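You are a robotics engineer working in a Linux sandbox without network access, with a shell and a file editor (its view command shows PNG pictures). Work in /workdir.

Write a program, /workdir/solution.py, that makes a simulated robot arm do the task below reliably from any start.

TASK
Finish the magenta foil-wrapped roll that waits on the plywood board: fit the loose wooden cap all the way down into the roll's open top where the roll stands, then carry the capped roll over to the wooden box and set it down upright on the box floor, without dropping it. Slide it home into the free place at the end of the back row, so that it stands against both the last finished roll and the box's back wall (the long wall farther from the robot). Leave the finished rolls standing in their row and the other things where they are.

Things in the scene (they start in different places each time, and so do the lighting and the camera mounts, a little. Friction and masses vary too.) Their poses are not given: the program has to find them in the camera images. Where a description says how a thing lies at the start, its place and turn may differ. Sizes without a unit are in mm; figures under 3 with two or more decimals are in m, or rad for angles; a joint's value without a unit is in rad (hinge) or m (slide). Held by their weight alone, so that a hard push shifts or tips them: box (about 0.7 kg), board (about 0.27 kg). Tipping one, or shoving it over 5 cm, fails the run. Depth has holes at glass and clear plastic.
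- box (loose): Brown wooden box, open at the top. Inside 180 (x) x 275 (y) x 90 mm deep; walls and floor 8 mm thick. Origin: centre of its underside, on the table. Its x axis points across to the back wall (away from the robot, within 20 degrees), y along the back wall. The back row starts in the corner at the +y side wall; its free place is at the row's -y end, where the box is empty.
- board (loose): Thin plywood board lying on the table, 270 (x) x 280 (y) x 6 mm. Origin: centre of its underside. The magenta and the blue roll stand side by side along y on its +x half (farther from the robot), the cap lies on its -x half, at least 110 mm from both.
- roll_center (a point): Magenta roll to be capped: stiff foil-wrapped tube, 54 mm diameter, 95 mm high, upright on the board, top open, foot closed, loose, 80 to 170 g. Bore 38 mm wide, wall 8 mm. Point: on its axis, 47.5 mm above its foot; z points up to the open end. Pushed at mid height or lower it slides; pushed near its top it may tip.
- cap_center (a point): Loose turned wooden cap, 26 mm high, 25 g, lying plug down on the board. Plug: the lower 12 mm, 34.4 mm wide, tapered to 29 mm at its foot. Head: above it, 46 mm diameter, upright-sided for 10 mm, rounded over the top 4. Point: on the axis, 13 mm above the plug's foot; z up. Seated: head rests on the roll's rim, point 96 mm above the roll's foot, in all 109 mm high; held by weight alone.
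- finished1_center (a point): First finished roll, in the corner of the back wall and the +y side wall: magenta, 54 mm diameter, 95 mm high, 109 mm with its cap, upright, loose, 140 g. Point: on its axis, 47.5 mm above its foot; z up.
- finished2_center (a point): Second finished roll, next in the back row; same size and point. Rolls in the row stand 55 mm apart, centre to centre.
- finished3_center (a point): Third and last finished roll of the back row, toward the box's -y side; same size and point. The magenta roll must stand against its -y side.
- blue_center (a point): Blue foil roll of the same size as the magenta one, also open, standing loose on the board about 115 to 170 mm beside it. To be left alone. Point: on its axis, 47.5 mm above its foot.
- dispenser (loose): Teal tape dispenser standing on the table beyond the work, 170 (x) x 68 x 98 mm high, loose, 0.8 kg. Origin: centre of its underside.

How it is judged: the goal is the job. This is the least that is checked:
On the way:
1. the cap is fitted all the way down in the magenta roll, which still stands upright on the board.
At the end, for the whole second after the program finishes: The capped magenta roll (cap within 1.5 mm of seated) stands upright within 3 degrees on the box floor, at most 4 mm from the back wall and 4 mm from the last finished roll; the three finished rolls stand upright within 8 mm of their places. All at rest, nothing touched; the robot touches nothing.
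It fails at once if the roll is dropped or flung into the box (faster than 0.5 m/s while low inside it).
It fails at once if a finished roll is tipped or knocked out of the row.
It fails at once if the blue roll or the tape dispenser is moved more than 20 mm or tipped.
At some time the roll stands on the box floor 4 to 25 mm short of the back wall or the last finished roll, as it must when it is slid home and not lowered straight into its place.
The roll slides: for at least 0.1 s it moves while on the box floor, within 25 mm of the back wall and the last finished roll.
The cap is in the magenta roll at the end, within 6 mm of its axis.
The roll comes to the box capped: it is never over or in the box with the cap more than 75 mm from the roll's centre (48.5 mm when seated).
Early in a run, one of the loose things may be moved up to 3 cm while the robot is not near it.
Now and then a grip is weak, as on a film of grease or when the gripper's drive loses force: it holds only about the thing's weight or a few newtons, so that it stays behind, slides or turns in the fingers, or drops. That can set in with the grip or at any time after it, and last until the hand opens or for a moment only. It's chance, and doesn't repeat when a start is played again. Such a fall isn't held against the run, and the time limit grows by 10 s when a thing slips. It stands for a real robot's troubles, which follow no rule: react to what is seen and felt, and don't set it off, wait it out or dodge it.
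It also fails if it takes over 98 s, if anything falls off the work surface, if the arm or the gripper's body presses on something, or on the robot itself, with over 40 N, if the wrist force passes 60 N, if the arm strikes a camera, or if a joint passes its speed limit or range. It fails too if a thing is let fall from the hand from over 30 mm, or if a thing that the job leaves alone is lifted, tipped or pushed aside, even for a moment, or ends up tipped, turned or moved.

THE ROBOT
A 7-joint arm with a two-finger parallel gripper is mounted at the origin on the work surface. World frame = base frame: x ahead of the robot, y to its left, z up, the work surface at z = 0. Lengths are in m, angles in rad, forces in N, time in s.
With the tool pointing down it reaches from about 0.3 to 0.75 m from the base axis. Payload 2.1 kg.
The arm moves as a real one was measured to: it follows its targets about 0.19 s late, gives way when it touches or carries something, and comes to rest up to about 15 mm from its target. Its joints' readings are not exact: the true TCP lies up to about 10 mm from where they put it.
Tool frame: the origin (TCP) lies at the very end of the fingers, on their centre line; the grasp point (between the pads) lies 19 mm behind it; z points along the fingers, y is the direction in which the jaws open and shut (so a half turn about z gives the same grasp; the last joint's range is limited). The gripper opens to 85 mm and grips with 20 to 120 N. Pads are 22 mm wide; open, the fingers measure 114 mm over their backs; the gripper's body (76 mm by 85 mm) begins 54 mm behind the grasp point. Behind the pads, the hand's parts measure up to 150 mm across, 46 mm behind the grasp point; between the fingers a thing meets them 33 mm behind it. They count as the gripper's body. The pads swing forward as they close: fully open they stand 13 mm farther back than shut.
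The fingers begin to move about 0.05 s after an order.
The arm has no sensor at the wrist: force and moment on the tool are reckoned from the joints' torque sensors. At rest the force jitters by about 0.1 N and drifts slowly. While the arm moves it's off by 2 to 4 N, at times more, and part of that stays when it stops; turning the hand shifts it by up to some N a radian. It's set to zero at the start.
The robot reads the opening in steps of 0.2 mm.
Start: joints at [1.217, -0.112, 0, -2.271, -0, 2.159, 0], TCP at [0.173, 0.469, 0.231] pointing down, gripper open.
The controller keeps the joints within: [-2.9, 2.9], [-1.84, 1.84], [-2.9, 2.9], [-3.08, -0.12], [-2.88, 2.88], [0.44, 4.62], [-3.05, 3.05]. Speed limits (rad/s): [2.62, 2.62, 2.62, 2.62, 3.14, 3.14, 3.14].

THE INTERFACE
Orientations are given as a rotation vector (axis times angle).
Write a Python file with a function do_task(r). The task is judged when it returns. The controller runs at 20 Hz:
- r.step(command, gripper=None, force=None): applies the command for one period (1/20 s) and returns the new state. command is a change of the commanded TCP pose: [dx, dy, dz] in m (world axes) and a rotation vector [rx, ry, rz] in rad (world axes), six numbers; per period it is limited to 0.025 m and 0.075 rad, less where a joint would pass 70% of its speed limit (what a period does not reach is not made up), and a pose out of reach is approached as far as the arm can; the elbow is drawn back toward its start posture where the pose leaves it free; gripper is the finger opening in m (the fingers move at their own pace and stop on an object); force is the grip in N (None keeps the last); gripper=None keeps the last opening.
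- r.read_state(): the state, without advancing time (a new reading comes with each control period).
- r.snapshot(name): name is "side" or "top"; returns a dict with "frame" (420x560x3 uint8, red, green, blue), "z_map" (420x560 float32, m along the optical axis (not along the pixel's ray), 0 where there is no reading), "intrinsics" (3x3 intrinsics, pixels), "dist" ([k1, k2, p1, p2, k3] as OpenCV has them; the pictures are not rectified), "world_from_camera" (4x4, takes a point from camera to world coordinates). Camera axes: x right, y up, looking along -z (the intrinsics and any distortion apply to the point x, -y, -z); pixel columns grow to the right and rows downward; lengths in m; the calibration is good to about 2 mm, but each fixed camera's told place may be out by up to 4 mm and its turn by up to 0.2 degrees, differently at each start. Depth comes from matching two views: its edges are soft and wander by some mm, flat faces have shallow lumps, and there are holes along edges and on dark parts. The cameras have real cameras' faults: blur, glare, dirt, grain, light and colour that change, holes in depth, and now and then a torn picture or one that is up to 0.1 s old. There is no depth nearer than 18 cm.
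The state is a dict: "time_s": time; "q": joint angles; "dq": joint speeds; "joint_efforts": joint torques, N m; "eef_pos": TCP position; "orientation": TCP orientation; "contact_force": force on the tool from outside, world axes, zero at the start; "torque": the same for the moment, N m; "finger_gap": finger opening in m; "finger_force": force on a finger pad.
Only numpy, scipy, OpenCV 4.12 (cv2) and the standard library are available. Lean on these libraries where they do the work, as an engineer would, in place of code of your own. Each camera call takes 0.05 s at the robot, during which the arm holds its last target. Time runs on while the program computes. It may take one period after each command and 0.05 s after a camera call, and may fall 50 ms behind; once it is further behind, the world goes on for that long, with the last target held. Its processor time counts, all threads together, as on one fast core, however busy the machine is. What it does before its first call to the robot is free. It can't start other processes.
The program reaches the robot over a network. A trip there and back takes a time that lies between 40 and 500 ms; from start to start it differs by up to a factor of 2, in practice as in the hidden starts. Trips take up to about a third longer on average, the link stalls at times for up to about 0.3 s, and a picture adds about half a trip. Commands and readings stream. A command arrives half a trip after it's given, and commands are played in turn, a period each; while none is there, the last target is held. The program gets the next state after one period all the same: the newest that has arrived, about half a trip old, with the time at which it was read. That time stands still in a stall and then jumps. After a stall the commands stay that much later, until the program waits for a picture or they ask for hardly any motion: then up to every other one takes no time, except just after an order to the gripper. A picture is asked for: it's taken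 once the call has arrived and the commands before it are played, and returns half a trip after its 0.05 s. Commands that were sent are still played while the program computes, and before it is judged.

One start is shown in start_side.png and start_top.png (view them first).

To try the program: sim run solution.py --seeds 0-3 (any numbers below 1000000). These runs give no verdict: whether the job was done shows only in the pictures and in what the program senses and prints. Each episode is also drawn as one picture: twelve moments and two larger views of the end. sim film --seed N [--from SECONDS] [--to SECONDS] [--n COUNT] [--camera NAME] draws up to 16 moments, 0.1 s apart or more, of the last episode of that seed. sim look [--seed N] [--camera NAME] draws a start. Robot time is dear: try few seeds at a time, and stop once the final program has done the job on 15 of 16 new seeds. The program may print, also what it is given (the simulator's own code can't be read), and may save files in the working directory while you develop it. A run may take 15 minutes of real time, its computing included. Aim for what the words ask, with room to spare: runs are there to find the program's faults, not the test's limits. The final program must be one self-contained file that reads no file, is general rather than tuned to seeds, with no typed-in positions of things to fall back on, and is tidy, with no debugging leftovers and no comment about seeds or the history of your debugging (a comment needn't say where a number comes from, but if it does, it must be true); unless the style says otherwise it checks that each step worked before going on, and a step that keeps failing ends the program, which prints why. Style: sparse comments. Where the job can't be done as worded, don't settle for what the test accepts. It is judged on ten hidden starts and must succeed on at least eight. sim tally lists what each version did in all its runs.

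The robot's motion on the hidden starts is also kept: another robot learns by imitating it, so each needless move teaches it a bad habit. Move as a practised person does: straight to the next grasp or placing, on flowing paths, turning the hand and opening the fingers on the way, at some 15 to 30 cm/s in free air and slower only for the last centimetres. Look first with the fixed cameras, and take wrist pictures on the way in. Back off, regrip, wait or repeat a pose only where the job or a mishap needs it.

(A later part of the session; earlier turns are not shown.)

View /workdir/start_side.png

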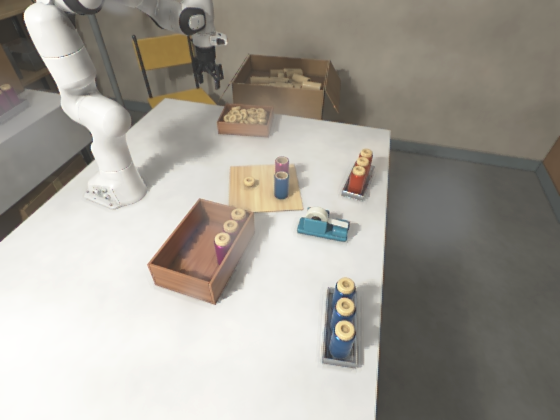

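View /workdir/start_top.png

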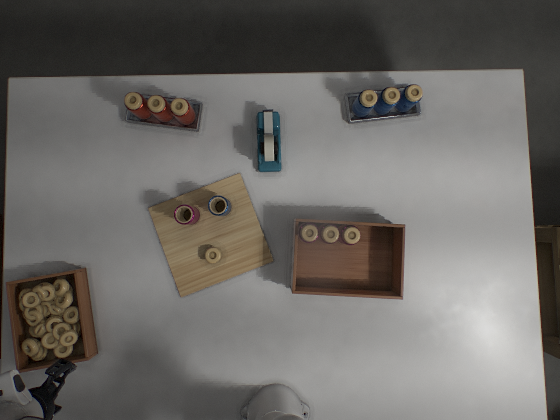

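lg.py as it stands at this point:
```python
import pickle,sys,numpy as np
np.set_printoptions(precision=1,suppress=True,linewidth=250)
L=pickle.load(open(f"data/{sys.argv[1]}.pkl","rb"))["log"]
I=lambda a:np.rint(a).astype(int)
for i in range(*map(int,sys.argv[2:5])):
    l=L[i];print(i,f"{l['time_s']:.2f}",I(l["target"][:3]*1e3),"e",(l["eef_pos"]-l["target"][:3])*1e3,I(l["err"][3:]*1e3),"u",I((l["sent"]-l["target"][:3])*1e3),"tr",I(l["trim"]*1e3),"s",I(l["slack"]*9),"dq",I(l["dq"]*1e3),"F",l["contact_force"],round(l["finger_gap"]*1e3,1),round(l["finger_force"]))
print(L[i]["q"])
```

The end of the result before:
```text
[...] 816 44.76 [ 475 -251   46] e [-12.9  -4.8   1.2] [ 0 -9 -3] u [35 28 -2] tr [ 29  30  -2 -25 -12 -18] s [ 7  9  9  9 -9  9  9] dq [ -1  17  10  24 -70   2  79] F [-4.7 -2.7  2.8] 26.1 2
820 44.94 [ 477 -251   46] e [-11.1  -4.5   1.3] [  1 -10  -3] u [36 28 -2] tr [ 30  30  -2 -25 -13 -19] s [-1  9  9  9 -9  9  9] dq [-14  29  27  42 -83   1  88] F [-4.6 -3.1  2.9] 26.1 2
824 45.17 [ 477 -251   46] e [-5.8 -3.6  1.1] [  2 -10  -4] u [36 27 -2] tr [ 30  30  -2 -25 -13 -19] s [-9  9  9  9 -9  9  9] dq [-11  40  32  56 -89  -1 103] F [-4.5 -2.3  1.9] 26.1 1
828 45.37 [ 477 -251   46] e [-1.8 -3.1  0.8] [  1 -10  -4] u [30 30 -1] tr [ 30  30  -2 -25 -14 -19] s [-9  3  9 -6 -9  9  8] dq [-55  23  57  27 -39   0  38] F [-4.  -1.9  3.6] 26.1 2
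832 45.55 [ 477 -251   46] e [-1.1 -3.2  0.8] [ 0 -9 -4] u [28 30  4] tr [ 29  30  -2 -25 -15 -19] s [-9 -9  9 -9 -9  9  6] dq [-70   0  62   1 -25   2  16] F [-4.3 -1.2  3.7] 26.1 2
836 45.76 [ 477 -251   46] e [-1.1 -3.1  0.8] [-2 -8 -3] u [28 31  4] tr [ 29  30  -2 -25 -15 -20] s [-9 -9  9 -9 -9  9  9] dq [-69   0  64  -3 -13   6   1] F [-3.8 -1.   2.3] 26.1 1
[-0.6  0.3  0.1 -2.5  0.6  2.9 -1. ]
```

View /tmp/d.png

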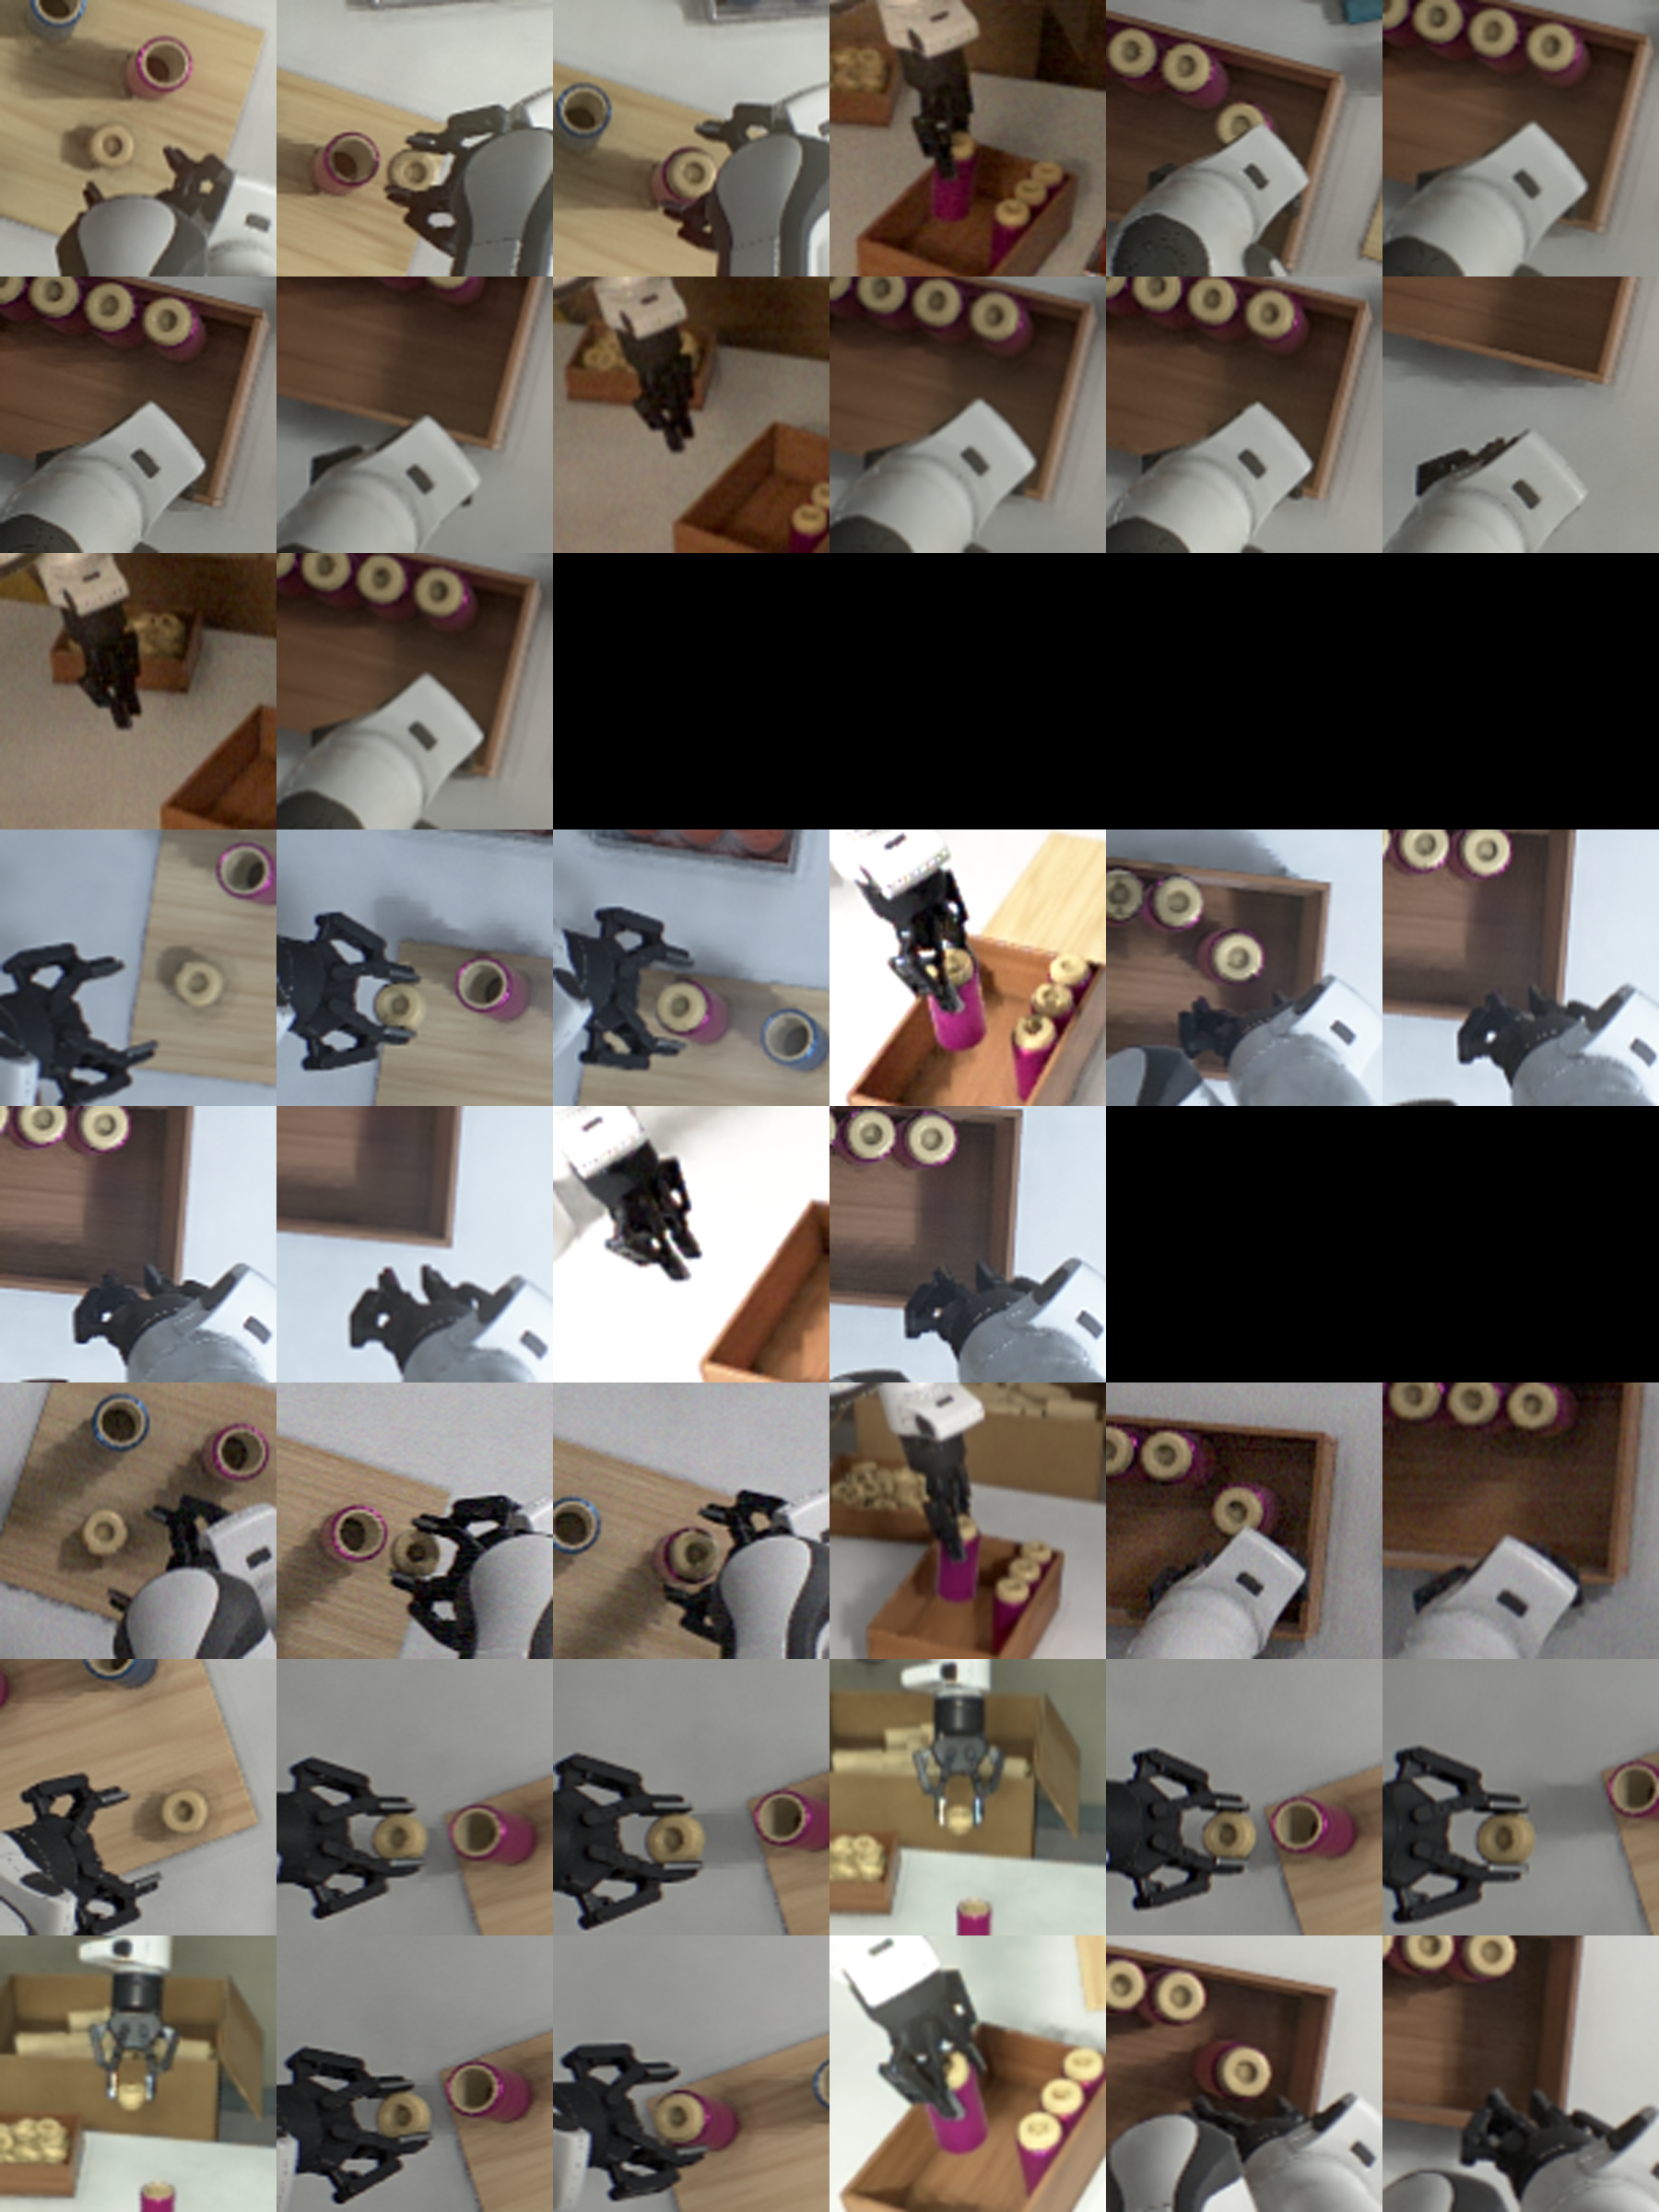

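```bash
cd /workdir; python3 lg.py r1338 110 170 3|cut -c1-220;python3 lg.py r2471 124 174 3; python3 lg.py r2471 312 425 4;python3 lg.py r2471 480 516 2
```

```text
110 6.53 [470 189  20] e [ 1.9 -0.8 -1.4] [-1  0  2] u [0 1 4] tr [ 1  1  0  0 -2  1] s [ 9 -5 -9 -9  9  3 -9] dq [ 16   2 -22   0   1   3   0] F [-2.8 -1.9  1.8] 43.9 41
113 6.67 [470 189  36] e [  2.2  -1.1 -17.7] [-1  1  3] u [-2  1  7] tr [ 1  1  0  0 -2  1] s [ 9 -9  2 -9  9 -9 -9] dq [ 26   3 -26   0  -1   1   0] F [-1.8 -1.6  2.3] 43.9 41
116 6.84 [470 189  63] e [  2.6  -0.2 -43.1] [0 2 2] u [-3  1  7] tr [ 0  2  0  0 -2  1] s [ 9 -9  9 -9  9 -9 -9] dq [ 40 -56 -16   2  41 -24 -40] F [-2.  -1.5 -0.1] 43.9 41
119 6.99 [470 189  90] e [  3.1   1.3 -58.8] [1 3 1] u [-4  1  7] tr [ 0  2  0  0 -2  1] s [ 9 -9  9 -9  9 -9 -9] dq [  54 -268    0   -1  146 -265 -192] F [-3.3 -2.5 -0.4] 43.9 41
122 7.14 [470 189 117] e [  5.3   2.8 -60.2] [6 5 1] u [-4  1  7] tr [ 0  1  0  0 -2  1] s [ 9 -9  9 -9  9 -9 -9] dq [  48 -419   -2    0  167 -357 -267] F [-2.5 -0.9 -0.4] 43.9 41
125 7.29 [474 199 135] e [  4.1  -6.2 -47.2] [ 7 10  1] u [0 3 7] tr [ 0  1  0  0 -2  1] s [ 9 -5  9  3  9 -9 -9] dq [  29 -437    1    1  159 -366 -275] F [-2.7 -0.7  1.3] 43.9 41
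128 7.44 [484 224 137] e [ -5.4 -31.6 -21. ] [ 6 12  2] u [2 4 3] tr [ 0  1  0  0 -2  1] s [ 9  7  9  9  9 -9 -4] dq [  10 -366   42   14  161 -319 -209] F [-2.4 -1.7 -0. ] 43.9 41
131 7.59 [494 252 137] e [-15.3 -52.5  -0.8] [ 1 14  3] u [1 5 2] tr [ 0  1  0  0 -2  2] s [ 9  9  9  9  9 -9  8] dq [  54   13   94  306  208 -286  -37] F [-2.8 -2.7  1.6] 43.9 41
134 7.73 [505 280 137] e [-22.  -61.2   7.8] [-6 16  0] u [1 5 2] tr [ 0  1  0  0 -2  2] s [ 9  9  9  9  9 -9  9] dq [ 119  294  105  521  243 -286    2] F [-2.5 -2.   0.8] 43.9 41
137 7.89 [516 308 137] e [-25.2 -60.2   8.9] [-9 13 -8] u [1 5 2] tr [ 0  1  0  0 -2  2] s [ 9  9  9  9  9 -9  9] dq [ 136  480   79  689  227 -305   55] F [-3.7 -2.1  1.3] 43.9 41
140 8.04 [527 336 137] e [-26.4 -60.    7.1] [ -9  10 -10] u [0 5 2] tr [ 0  1  0  0 -2  1] s [ 9  9  9  9  9 -9  9] dq [ 124  528   50  769  210 -336   43] F [-2.1 -3.2  0.1] 43.9 41
143 8.19 [537 364 137] e [-26.5 -60.6   5.8] [ -7   9 -11] u [0 5 2] tr [ 0  1  0  0 -2  1] s [ 9  9  9  9  9 -9  9] dq [ 117  537   24  830  201 -372   24] F [-3.6 -2.2  0.4] 43.9 41
146 8.34 [548 392 137] e [-26.5 -61.5   5.8] [ -6   8 -10] u [0 5 3] tr [ 0  1  0  0 -2  1] s [ 9  9  9  9  9 -9  9] dq [ 118  557    4  905  199 -414    2] F [-1.5 -1.9  0.5] 43.9 41
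149 8.48 [559 420 137] e [-27.4 -63.9   6.5] [-5  7 -9] u [0 5 3] tr [ 0  1  0  0 -2  1] s [ 9  9  9  9  9 -9  8] dq [ 108  602   -1 1007  192 -473    0] F [-2.4 -2.7 -0.1] 43.9 41
152 8.64 [568 445 137] e [-26.4 -60.1   7.4] [ -4   7 -10] u [0 4 3] tr [ 0  1  0  0 -2  1] s [ 9  9  5  9  9 -9 -2] dq [  89  696    0 1190  187 -573    1] F [-2.7 -2.1  0.1] 43.9 41
155 8.78 [571 454 137] e [-27.  -50.8   1.2] [3 1 0] u [1 3 4] tr [ 0  1  0  0 -2  1] s [ 9  9 -7  9  9 -9 -9] dq [  63  835    1 1135  172 -794  -54] F [-2.7 -0.4  2. ] 43.9 41
158 8.93 [572 454 137] e [-34.1 -49.6 -28.1] [ 64 -54  15] u [1 3 3] tr [ 0  1  0  0 -2  1] s [ 9  9 -9  9  9 -7 -9] dq [  37  949   -8 1147 -381 -868  -71] F [-13.6  15.1  61. ] 44.2 95
161 9.07 [572 454 137] e [-28.4 -38.6 -23.4] [112 -74  21] u [1 2 8] tr [ 1  1  1  0 -2  2] s [ 4  0 -9  9  5 -9 -9] dq [   5  524  -42 1119   91  -88  -63] F [-5.7 -3.3  0.6] 43.9 44
164 9.24 [572 454 137] e [ -6.4 -10.7  -3. ] [ 46 -21  10] u [2 3 5] tr [ 1  1  1  0 -2  2] s [ 9  2 -9  6  9  1 -9] dq [  -1  100  -64  491   65  -34 -106] F [-3.1 -1.4  1.2] 43.9 42
167 9.39 [572 454 137] e [-1.2 -3.9  8.3] [12  2  3] u [2 3 5] tr [ 1  1  0  1 -2  2] s [ 9 -7 -9 -5  9  9 -9] dq [ -2   3 -28  79  71  -3 -24] F [-3.  -1.   0.9] 43.9 42
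[ 0.9  1.1 -0.1 -0.7 -0.3  1.5  2.2]
124 7.39 [518 352  29] e [ -0.2   1.  -10.9] [-2 -2  1] u [ 1 -1  6] tr [ 2  1 -1  2  0  0] s [ 9 -9 -9 -9 -9 -3 -9] dq [ 0 -1  1  0  0  2 -1] F [ 1.8 -2.3 -0.7] 44.2 41
127 7.55 [518 352  54] e [ -0.2   1.  -36.1] [-2 -2  1] u [ 0 -2  7] tr [ 1  1 -1  1  0  0] s [ 9 -9 -9 -9 -9 -9 -9] dq [ 2 -2 -1  0  1 -1  0] F [ 1.7 -1.7 -0.8] 44.2 41
130 7.70 [518 352  81] e [  0.7   1.4 -58.9] [-4 -1  0] u [ 0 -2  8] tr [ 1  1 -1  1  0  0] s [ 9 -9 -9 -9 -7 -9 -9] dq [   2 -122   -2   -2    2 -127  -59] F [ 2.  -2.  -1.9] 44.2 41
133 7.85 [518 352 108] e [  2.    1.3 -67. ] [-2 -2  1] u [-1 -2  7] tr [ 1  1 -1  1  0  0] s [ 9 -9 -9 -9 -7 -9 -9] dq [  17 -291   -9   -1    0 -270 -114] F [ 2.  -2.7 -1.9] 44.2 41
136 8.00 [523 352 131] e [ -1.7   2.5 -59.8] [-1  0  1] u [1 0 6] tr [ 1  1 -1  1  0  0] s [ 1 -5 -9 -1  6 -9 -9] dq [  20 -358    0   -2    0 -315 -131] F [ 2.9 -1.1 -1.4] 44.2 41
139 8.10 [546 350 137] e [-24.6   4.3 -45.2] [-3  2  1] u [3 2 3] tr [ 1  1 -1  1  0  0] s [-9  7 -9  9  9 -9  3] dq [  18 -349    0   -2    3 -312 -120] F [ 2.  -0.4 -0.8] 44.2 41
142 8.29 [576 348 137] e [-52.    3.5  -9.5] [-2  5 -5] u [3 2 2] tr [ 1  1 -1  1  0  0] s [-9  9 -9  9  9 -9  9] dq [ -16  -74  -55  287  113 -392   -1] F [ 2.3 -1.5  0.5] 44.2 41
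145 8.45 [605 346 137] e [-75.2   3.5   4.1] [ -4  11 -65] u [3 2 2] tr [ 1  1 -1  1  0  0] s [-9  9 -9  9  9 -9  9] dq [ -77  123  -35  348  229 -368   20] F [ 1.1 -0.6 -0.3] 44.2 41
148 8.61 [622 345 137] e [-78.   -1.    9.8] [  -4    2 -134] u [3 2 2] tr [ 1  1 -1  1  0  0] s [-9  9 -9  9  9 -9  9] dq [-270  603  -74 1088  429 -703  229] F [ 1.1 -2.   0.5] 44.2 41
151 8.75 [624 345 137] e [-61.4 -14.4   5. ] [   2  -10 -144] u [2 2 3] tr [ 1  1 -1  1  0  0] s [-9  8  1  9  5 -9  9] dq [-395  873  -49 1178  436 -938  170] F [ 2.5 -0.9  2.2] 44.2 41
154 8.91 [624 345 137] e [-54.1 -42.7 -26.5] [  37  -65 -111] u [2 2 4] tr [ 1  1 -1  1  0  0] s [-9  3  9  9 -7 -9  9] dq [-392 1029    1 1068  287 -851  126] F [ 3.5 -2.3 -0.4] 44.2 41
157 9.05 [624 345 137] e [-44.2 -48.6 -28.8] [  93 -122  -27] u [3 3 4] tr [ 2  3  1  2 -1  0] s [-9  9  9  9 -6 -9  9] dq [-164  589    1 1147  103 -258   43] F [ 1.4 -3.8  1.7] 43.9 47
160 9.17 [624 345 137] e [-20.8 -27.5 -19. ] [ 64 -71 -24] u [2 3 5] tr [ 2  3  1  2 -1  0] s [-7  9  5  9 -4 -9  8] dq [-18 290   1 972  -3  -6   0] F [ 4.2 -2.1 -0.3] 43.9 45
163 9.28 [624 345 137] e [-9.3 -9.3 -1.5] [ 26 -11 -45] u [2 3 5] tr [ 2  3  1  2 -1  0] s [-7  9  6  9 -4 -9  8] dq [  35   51   -1  433    0 -108   -1] F [ 2.7 -1.2  1.2] 43.9 45
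166 9.50 [624 345 137] e [-6.6  0.9 10.1] [ 16   6 -51] u [3 4 3] tr [ 2  3  0  3 -1 -1] s [-9  9  9  9  2 -5  9] dq [  0  88   0 118   3 -20   0] F [ 2.8 -2.3  0.4] 43.9 45
169 9.65 [624 345 137] e [-6.7  1.2  5.9] [ 17   7 -53] u [ 5  5 -1] tr [ 3  2 -2  4  0 -3] s [-9  9  9  9  9  5  9] dq [-4 44  3 -2 -2  0 17] F [ 3.6 -1.   0.5] 43.9 45
172 9.80 [624 345 137] e [-7.   0.5  3.4] [ 21   4 -50] u [4 3 0] tr [ 4  2 -3  6  1 -5] s [-9  9  9  9  9 -7  0] dq [-17   3  22  -1  -1   1  16] F [ 3.5 -1.3  0.2] 43.9 45
[ 0.8  1.1 -0.3 -0.7 -0.2  1.5  2.2]
312 17.50 [639 281  77] e [-0.1 -0.1  0.1] [ 2  9 -9] u [7 2 7] tr [  5   1   0  10  11 -33] s [-9  5  9  9 -2 -9  6] dq [ 1  9 -2 -1  0  1 -1] F [ 2.7 -2.9 -1.7] 52.4 73
316 17.70 [639 281 103] e [ -0.3  -0.1 -25.4] [ 2  8 -9] u [ 6  1 11] tr [  5   1   0  10  11 -34] s [-1 -9  0  9  6 -9 -9] dq [-1  1  1  0  0 -2  1] F [ 2.6 -3.1 -1.2] 52.4 73
320 17.90 [639 281 139] e [ -0.1  -0.  -59.7] [ 2  8 -8] u [ 6  2 11] tr [  5   1   0  10  12 -34] s [ 9 -9 -9  9  9 -9 -9] dq [  -1  -32    0   53    2 -101    2] F [ 3.3 -3.6 -2.7] 52.4 73
324 18.07 [639 281 175] e [  0.7   0.2 -78.2] [ 4  7 -6] u [ 6  1 11] tr [  5   1   0  10  12 -34] s [ 9 -9 -9  9  2 -9 -9] dq [   1 -181   -2  129   -1 -300  -48] F [ 3.8 -3.4 -2.9] 52.4 73
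328 18.30 [639 280 210] e [  1.7   2.  -65.8] [ 2  9 -4] u [ 6  0 11] tr [  5   1   0  10  12 -34] s [ 5 -9 -7  9 -9 -9 -9] dq [  -1 -224    3  168    1 -369  -78] F [ 2.9 -2.8 -1.5] 52.4 73
332 18.49 [640 247 225] e [  0.2  33.9 -43.5] [ 0  9 -5] u [ 5 -1  8] tr [  5   1   0  10  12 -34] s [-9 -9  8 -7 -9  3 -9] dq [  -1 -153    3  211   -2 -358  -85] F [ 3.  -3.1 -0.1] 52.4 73
336 18.70 [638 192 225] e [  2.2  88.2 -10.6] [-4  8 12] u [ 6 -1  7] tr [  5   1   0  10  12 -34] s [-9 -9  7 -9 -9  9 -9] dq [ -35 -222    0  -73  -63   14 -416] F [ 3.9 -1.1 -0.2] 52.4 73
340 18.87 [630 136 225] e [ 16.2 122.    2.1] [-7 11 81] u [ 6 -1  7] tr [  5   1   0  10  12 -34] s [-9 -9  9 -9 -9  9 -9] dq [-242 -495   -1 -811 -235  642 -962] F [ 2.8 -0.5 -0.1] 52.4 73
344 19.10 [619  82 225] e [ 38.3 107.7   0.4] [ -7  11 110] u [ 5 -1  7] tr [  5   1   0  10  12 -34] s [-9 -9  9 -9 -9  9 -9] dq [ -408  -641   -13 -1100  -182   827 -1245] F [ 3.8 -2.1 -2.1] 52.4 73
348 19.29 [602  28 225] e [ 48.4 101.9  -0.6] [ -8   2 117] u [ 5 -2  7] tr [  5   1   0  10  12 -34] s [-9 -9 -2 -9 -9  9 -9] dq [ -374  -665   -51 -1056   -88   775 -1318] F [ 3.2 -2.7 -1.7] 52.4 73
352 19.50 [582 -24 225] e [51.3 95.6 -0.1] [-10  -5 105] u [ 5 -2  7] tr [  5   1   0  10  12 -34] s [-9 -9 -9 -9 -9  9 -9] dq [ -378  -602  -107  -918     2   692 -1442] F [ 3.3 -2.9 -1.9] 52.4 73
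356 19.70 [559 -75 225] e [53.9 88.   0.1] [  1  -7 114] u [ 4 -1  6] tr [  5   1   0  10  12 -34] s [-9 -9 -9 -9  3  9 -9] dq [ -371  -508  -183  -750   164   561 -1618] F [ 3.8 -1.  -0.2] 52.4 73
360 19.89 [ 533 -124  225] e [55.8 85.4 -1.1] [  5 -14  91] u [ 4 -1  6] tr [  5   1   0  10  12 -34] s [-9 -9 -9 -9  9  9 -9] dq [ -297  -422  -284  -575   512   357 -1868] F [ 2.1 -2.3 -1.8] 52.4 73
364 20.10 [ 511 -162  220] e [47.9 71.3  3. ] [-10 -24 101] u [ 4 -1  6] tr [  5   1   0  10  12 -34] s [-9 -9 -9 -9  9  9 -9] dq [ -198  -335  -407  -371   618    99 -1975] F [ 2.8 -1.6 -1.5] 52.4 73
368 20.29 [ 508 -167  215] e [22.3 29.1  8.3] [-19 -28  97] u [6 0 2] tr [  5   1   0  10  12 -34] s [-9  3 -1 -9  9  9 -9] dq [ -163  -248  -439  -232   471     3 -1780] F [ 1.  -0.7 -0.4] 52.4 73
372 20.50 [ 508 -167  215] e [-2.  -5.6  4.2] [-22 -17  47] u [7 0 0] tr [  5   1   0  10  12 -34] s [-9  9  9 -9  9  9 -9] dq [-125  -52  -89 -126  210    0 -681] F [ 1.2 -3.4 -0.9] 52.4 73
376 20.68 [ 508 -167  215] e [-6.8 -4.9 -1.4] [-24 -19  12] u [ 8  1 -1] tr [  6   2  -1   8  10 -33] s [-9  9  9 -9  9  9 -7] dq [ -9  -2  91 -51  33  43 -54] F [ 1.1 -2.  -0.6] 52.4 73
380 20.90 [ 508 -167  215] e [-4.5  2.7 -2.5] [-22 -18  -6] u [13 -1  2] tr [  7   1  -1   6   8 -33] s [-9  9  9  4  9  9 -9] dq [-96  14 133  -6  25  25  -3] F [ 1.3 -1.6 -0.5] 52.4 73
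384 21.43 [ 508 -167  214] e [-3.1  2.  -1. ] [-14 -13  -7] u [14 -2  3] tr [  7   0   0   4   7 -34] s [-9  9  9  9  9  9 -9] dq [-34   2  31   4   6  -1  -5] F [ 2.2 -1.2 -0.3] 52.4 73
388 21.62 [ 512 -168  198] e [-6.7  3.2 15.7] [-14 -13  -7] u [11 -1  1] tr [  8   0   1   2   5 -35] s [ 3  9 -3 -5  9  9 -9] dq [-54   9  56   1  29  11 -23] F [ 2.6 -1.2 -0.3] 52.4 73
392 21.82 [ 514 -169  170] e [-6.8  3.4 40.2] [-15  -9  -7] u [10 -1  1] tr [  8   0   1   1   5 -36] s [-8  9  9 -9  9  9 -9] dq [ -55  130   60   -3  187  147 -151] F [ 2.  -1.4 -0.3] 52.4 73
396 22.02 [ 514 -169  140] e [-3.7  3.  51.5] [-18  -3  -7] u [10 -1  1] tr [  8   0   1   1   5 -36] s [-9  9  9 -9  9  9 -9] dq [ -39  297   73  -84  326  343 -264] F [ 1.7 -2.4  0.4] 52.4 73
400 22.22 [ 514 -169  112] e [-3.2  3.2 50.8] [-19  -4  -6] u [ 9 -2  1] tr [  8  -1   1   1   5 -36] s [-9  9  9 -9  9  9 -9] dq [ -47  344  106  -75  426  368 -344] F [ 1.9 -0.6 -0.9] 52.4 73
404 22.43 [ 514 -169   99] e [-3.4  3.7 31.9] [-19  -5  -6] u [ 9 -2  1] tr [  8  -1   1   1   5 -36] s [-9  9  9 -9  9  9 -9] dq [-102  354  184  -27  515  330 -418] F [ 1.9 -2.1  0.3] 52.4 73
408 22.62 [ 514 -169   92] e [-4.4  3.4 13.4] [-17  -8  -6] u [10 -2  1] tr [  8  -1   1   1   4 -36] s [-9  9  9 -4  9  9 -9] dq [-134  240  182    0  251  201 -215] F [ 1.8 -1.  -0.8] 52.4 73
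412 22.80 [ 514 -169   85] e [-5.5  2.8  8.9] [-12 -13  -6] u [15 -4  2] tr [  9  -1   1   0   4 -36] s [-9  9  9  9  9  9 -9] dq [-131   93  149    0   92   98  -84] F [ 1.2 -1.2 -0.3] 52.4 73
416 23.02 [ 514 -169   78] e [-4.9  2.2 10.7] [-10 -12  -6] u [16 -4  2] tr [  9  -1   1  -1   3 -37] s [-9  9  9  9  9  9 -9] dq [-137   71  146   37   69   48  -66] F [ 1.4 -1.  -0.6] 52.4 73
420 23.23 [ 514 -169   73] e [-2.1  1.2 10.9] [-10  -9  -6] u [16 -4  1] tr [ 10  -2   0  -2   2 -37] s [-9  9  9  8  9  9 -9] dq [-122   98  135   33   76   64  -69] F [ 1.5 -1.5  0.3] 52.4 73
424 23.43 [ 513 -168   80] e [ 1.1 -0.   0.1] [-9 -7 -6] u [10 -2  2] tr [ 10  -2   0  -2   2 -38] s [-5  5  5 -8 -1  5  1] dq [-122   40  146   29   70   66  -63] F [ 0.9 -1.   2.1] 52.4 73
[-0.2  0.2 -0.1 -2.5  0.5  2.9 -0.8]
480 26.52 [ 481 -170   46] e [-17.1   1.7   7.6] [-6 -1 -3] u [14 -2  1] tr [  8  -2   0  -6   1 -40] s [-9  9  9  9 -9 -7  9] dq [-88 241 125 111  88 110 -79] F [1.1 0.2 1.1] 26.1 0
482 26.61 [ 486 -170   46] e [-19.8   1.5   2.9] [-5 -5 -4] u [14 -2  0] tr [  8  -2   0  -6   1 -40] s [-4  9  5  9 -9 -9  9] dq [  0 181  14 145  -1  -6   1] F [ 1.6 -0.4  0.6] 26.1 0
484 26.72 [ 491 -170   46] e [-19.5   0.5   0.9] [-7 -7 -5] u [14 -2  0] tr [  9  -2   0  -6   1 -40] s [ 4  9 -3  9 -9 -9  9] dq [  1 124  -1 163 -55   1  43] F [ 0.8 -1.3  0.6] 26.1 0
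486 26.81 [ 496 -170   46] e [-19.1  -0.7   1.2] [-6 -4 -5] u [14 -2  0] tr [  9  -2   0  -6   0 -40] s [ 9  9 -9  9 -9 -9  9] dq [  -1   99    1  146 -129   -7  124] F [ 0.4 -0.8  0.5] 26.1 0
488 26.92 [ 501 -170   46] e [-17.9  -1.5   1.7] [-5 -1 -5] u [14 -2  0] tr [  9  -2   0  -6   0 -40] s [ 9  9 -9  9 -9 -9  9] dq [  -2   88   -1  132 -171  -22  169] F [ 1.1 -0.1  0.5] 26.1 0
490 27.02 [ 506 -170   46] e [-17.6  -1.9   2. ] [-4  1 -5] u [14 -2  0] tr [  9  -1   0  -6   0 -41] s [ 9  9 -9  9 -9 -9  9] dq [   1   86   -2  128 -184  -23  181] F [ 1.8 -1.  -0.6] 26.1 0
492 27.09 [ 510 -170   46] e [-18.2  -2.2   2.1] [-4  1 -5] u [14 -1  0] tr [  9  -1   0  -7   1 -41] s [ 9  9 -2  9 -9 -9  9] dq [   1   89    0  126 -181  -26  181] F [ 1.4 -1.4  0.9] 26.1 0
494 27.21 [ 513 -170   46] e [-15.4  -2.4   2.1] [-4  1 -5] u [14 -1  0] tr [  9  -1  -1  -7   1 -41] s [ 2  9  6  9 -9 -7  9] dq [   1   88   -2  129 -179  -27  180] F [ 0.5 -1.4  0.3] 26.1 0
496 27.32 [ 515 -170   46] e [-11.6  -2.5   2. ] [-4  1 -4] u [14 -2 -1] tr [  9  -1  -1  -7   1 -41] s [-6  9  9  9 -9 -1  9] dq [  13   86   -2  124 -161  -23  175] F [ 1.1 -0.9  0.3] 26.1 0
498 27.43 [ 517 -170   46] e [-8.8 -2.2  2. ] [-4  2 -4] u [15 -2 -1] tr [  9  -1  -1  -7   1 -41] s [-9  9  9  9 -9  4  9] dq [  18   78   -1  106 -133   -1  145] F [ 1.  -0.2  0.4] 26.1 0
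500 27.45 [ 519 -170   46] e [-9.5 -2.2  2. ] [-3  3 -4] u [15 -2 -1] tr [  9   0  -1  -7   1 -41] s [-9  9  9  9 -9  4  9] dq [  14   74   -2   99 -125    0  140] F [ 1.5 -1.2  0.4] 26.1 0
502 27.45 [ 521 -170   46] e [-11.3  -2.3   2. ] [-3  3 -4] u [15 -1 -1] tr [  9   0  -1  -7   1 -41] s [-9  9  9  9 -9  1  9] dq [  14   74   -2   99 -125    0  140] F [ 1.5 -1.2  0.4] 26.1 0
504 27.70 [ 522 -170   46] e [-7.  -2.   0.9] [-2  2 -3] u [15 -1 -1] tr [  9   0  -1  -7   1 -41] s [-8  9  9  9 -9 -5  9] dq [  0  36   0  34 -71  -1  73] F [ 0.8 -1.3  0.8] 26.1 0
506 27.82 [ 524 -169   46] e [-7.9 -2.   0.4] [-1  1 -2] u [15  0 -1] tr [  9   0  -1  -7   2 -42] s [ 0  9  2  9 -9 -9  9] dq [  1  20  -1  18 -36   0  38] F [ 0.6 -1.5  0.3] 26.1 0
508 27.92 [ 525 -169   46] e [-8.3 -2.   0.3] [-1  1 -2] u [15  0  0] tr [  9   0  -1  -7   2 -42] s [ 8  9 -6  9 -9 -9  9] dq [  1  18   4  24 -72  -2  76] F [ 0.6 -1.6  0.1] 26.1 0
510 28.01 [ 526 -169   46] e [-7.3 -1.8  0.4] [-1  1 -2] u [15  0  0] tr [ 10   0  -1  -7   2 -42] s [ 3  9  0  9 -9 -9  9] dq [  0  26   8  34 -87  -5  92] F [-0.1 -1.5  1.3] 26.1 1
512 28.12 [ 519 -171   47] e [ 0.5  0.1 -0. ] [ 0  0 -2] u [14  0  1] tr [ 10   0  -1  -7   2 -42] s [-5  5  8  5 -5 -5  5] dq [  1   9  -1  26 -85 -27  85] F [-1.3 -1.8  1.5] 26.1 1
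514 28.18 [ 518 -171   47] e [ 2.1  0.6 -0.3] [ 0 -1 -2] u [10  0  3] tr [ 10   0  -1  -7   2 -42] s [-9 -3  9 -3 -8 -2 -3] dq [  0  13   0  37 -92 -43  96] F [-1.6 -1.6  0.2] 26.1 1
[-0.4  0.3  0.1 -2.5  0.5  3.  -0.8]
```

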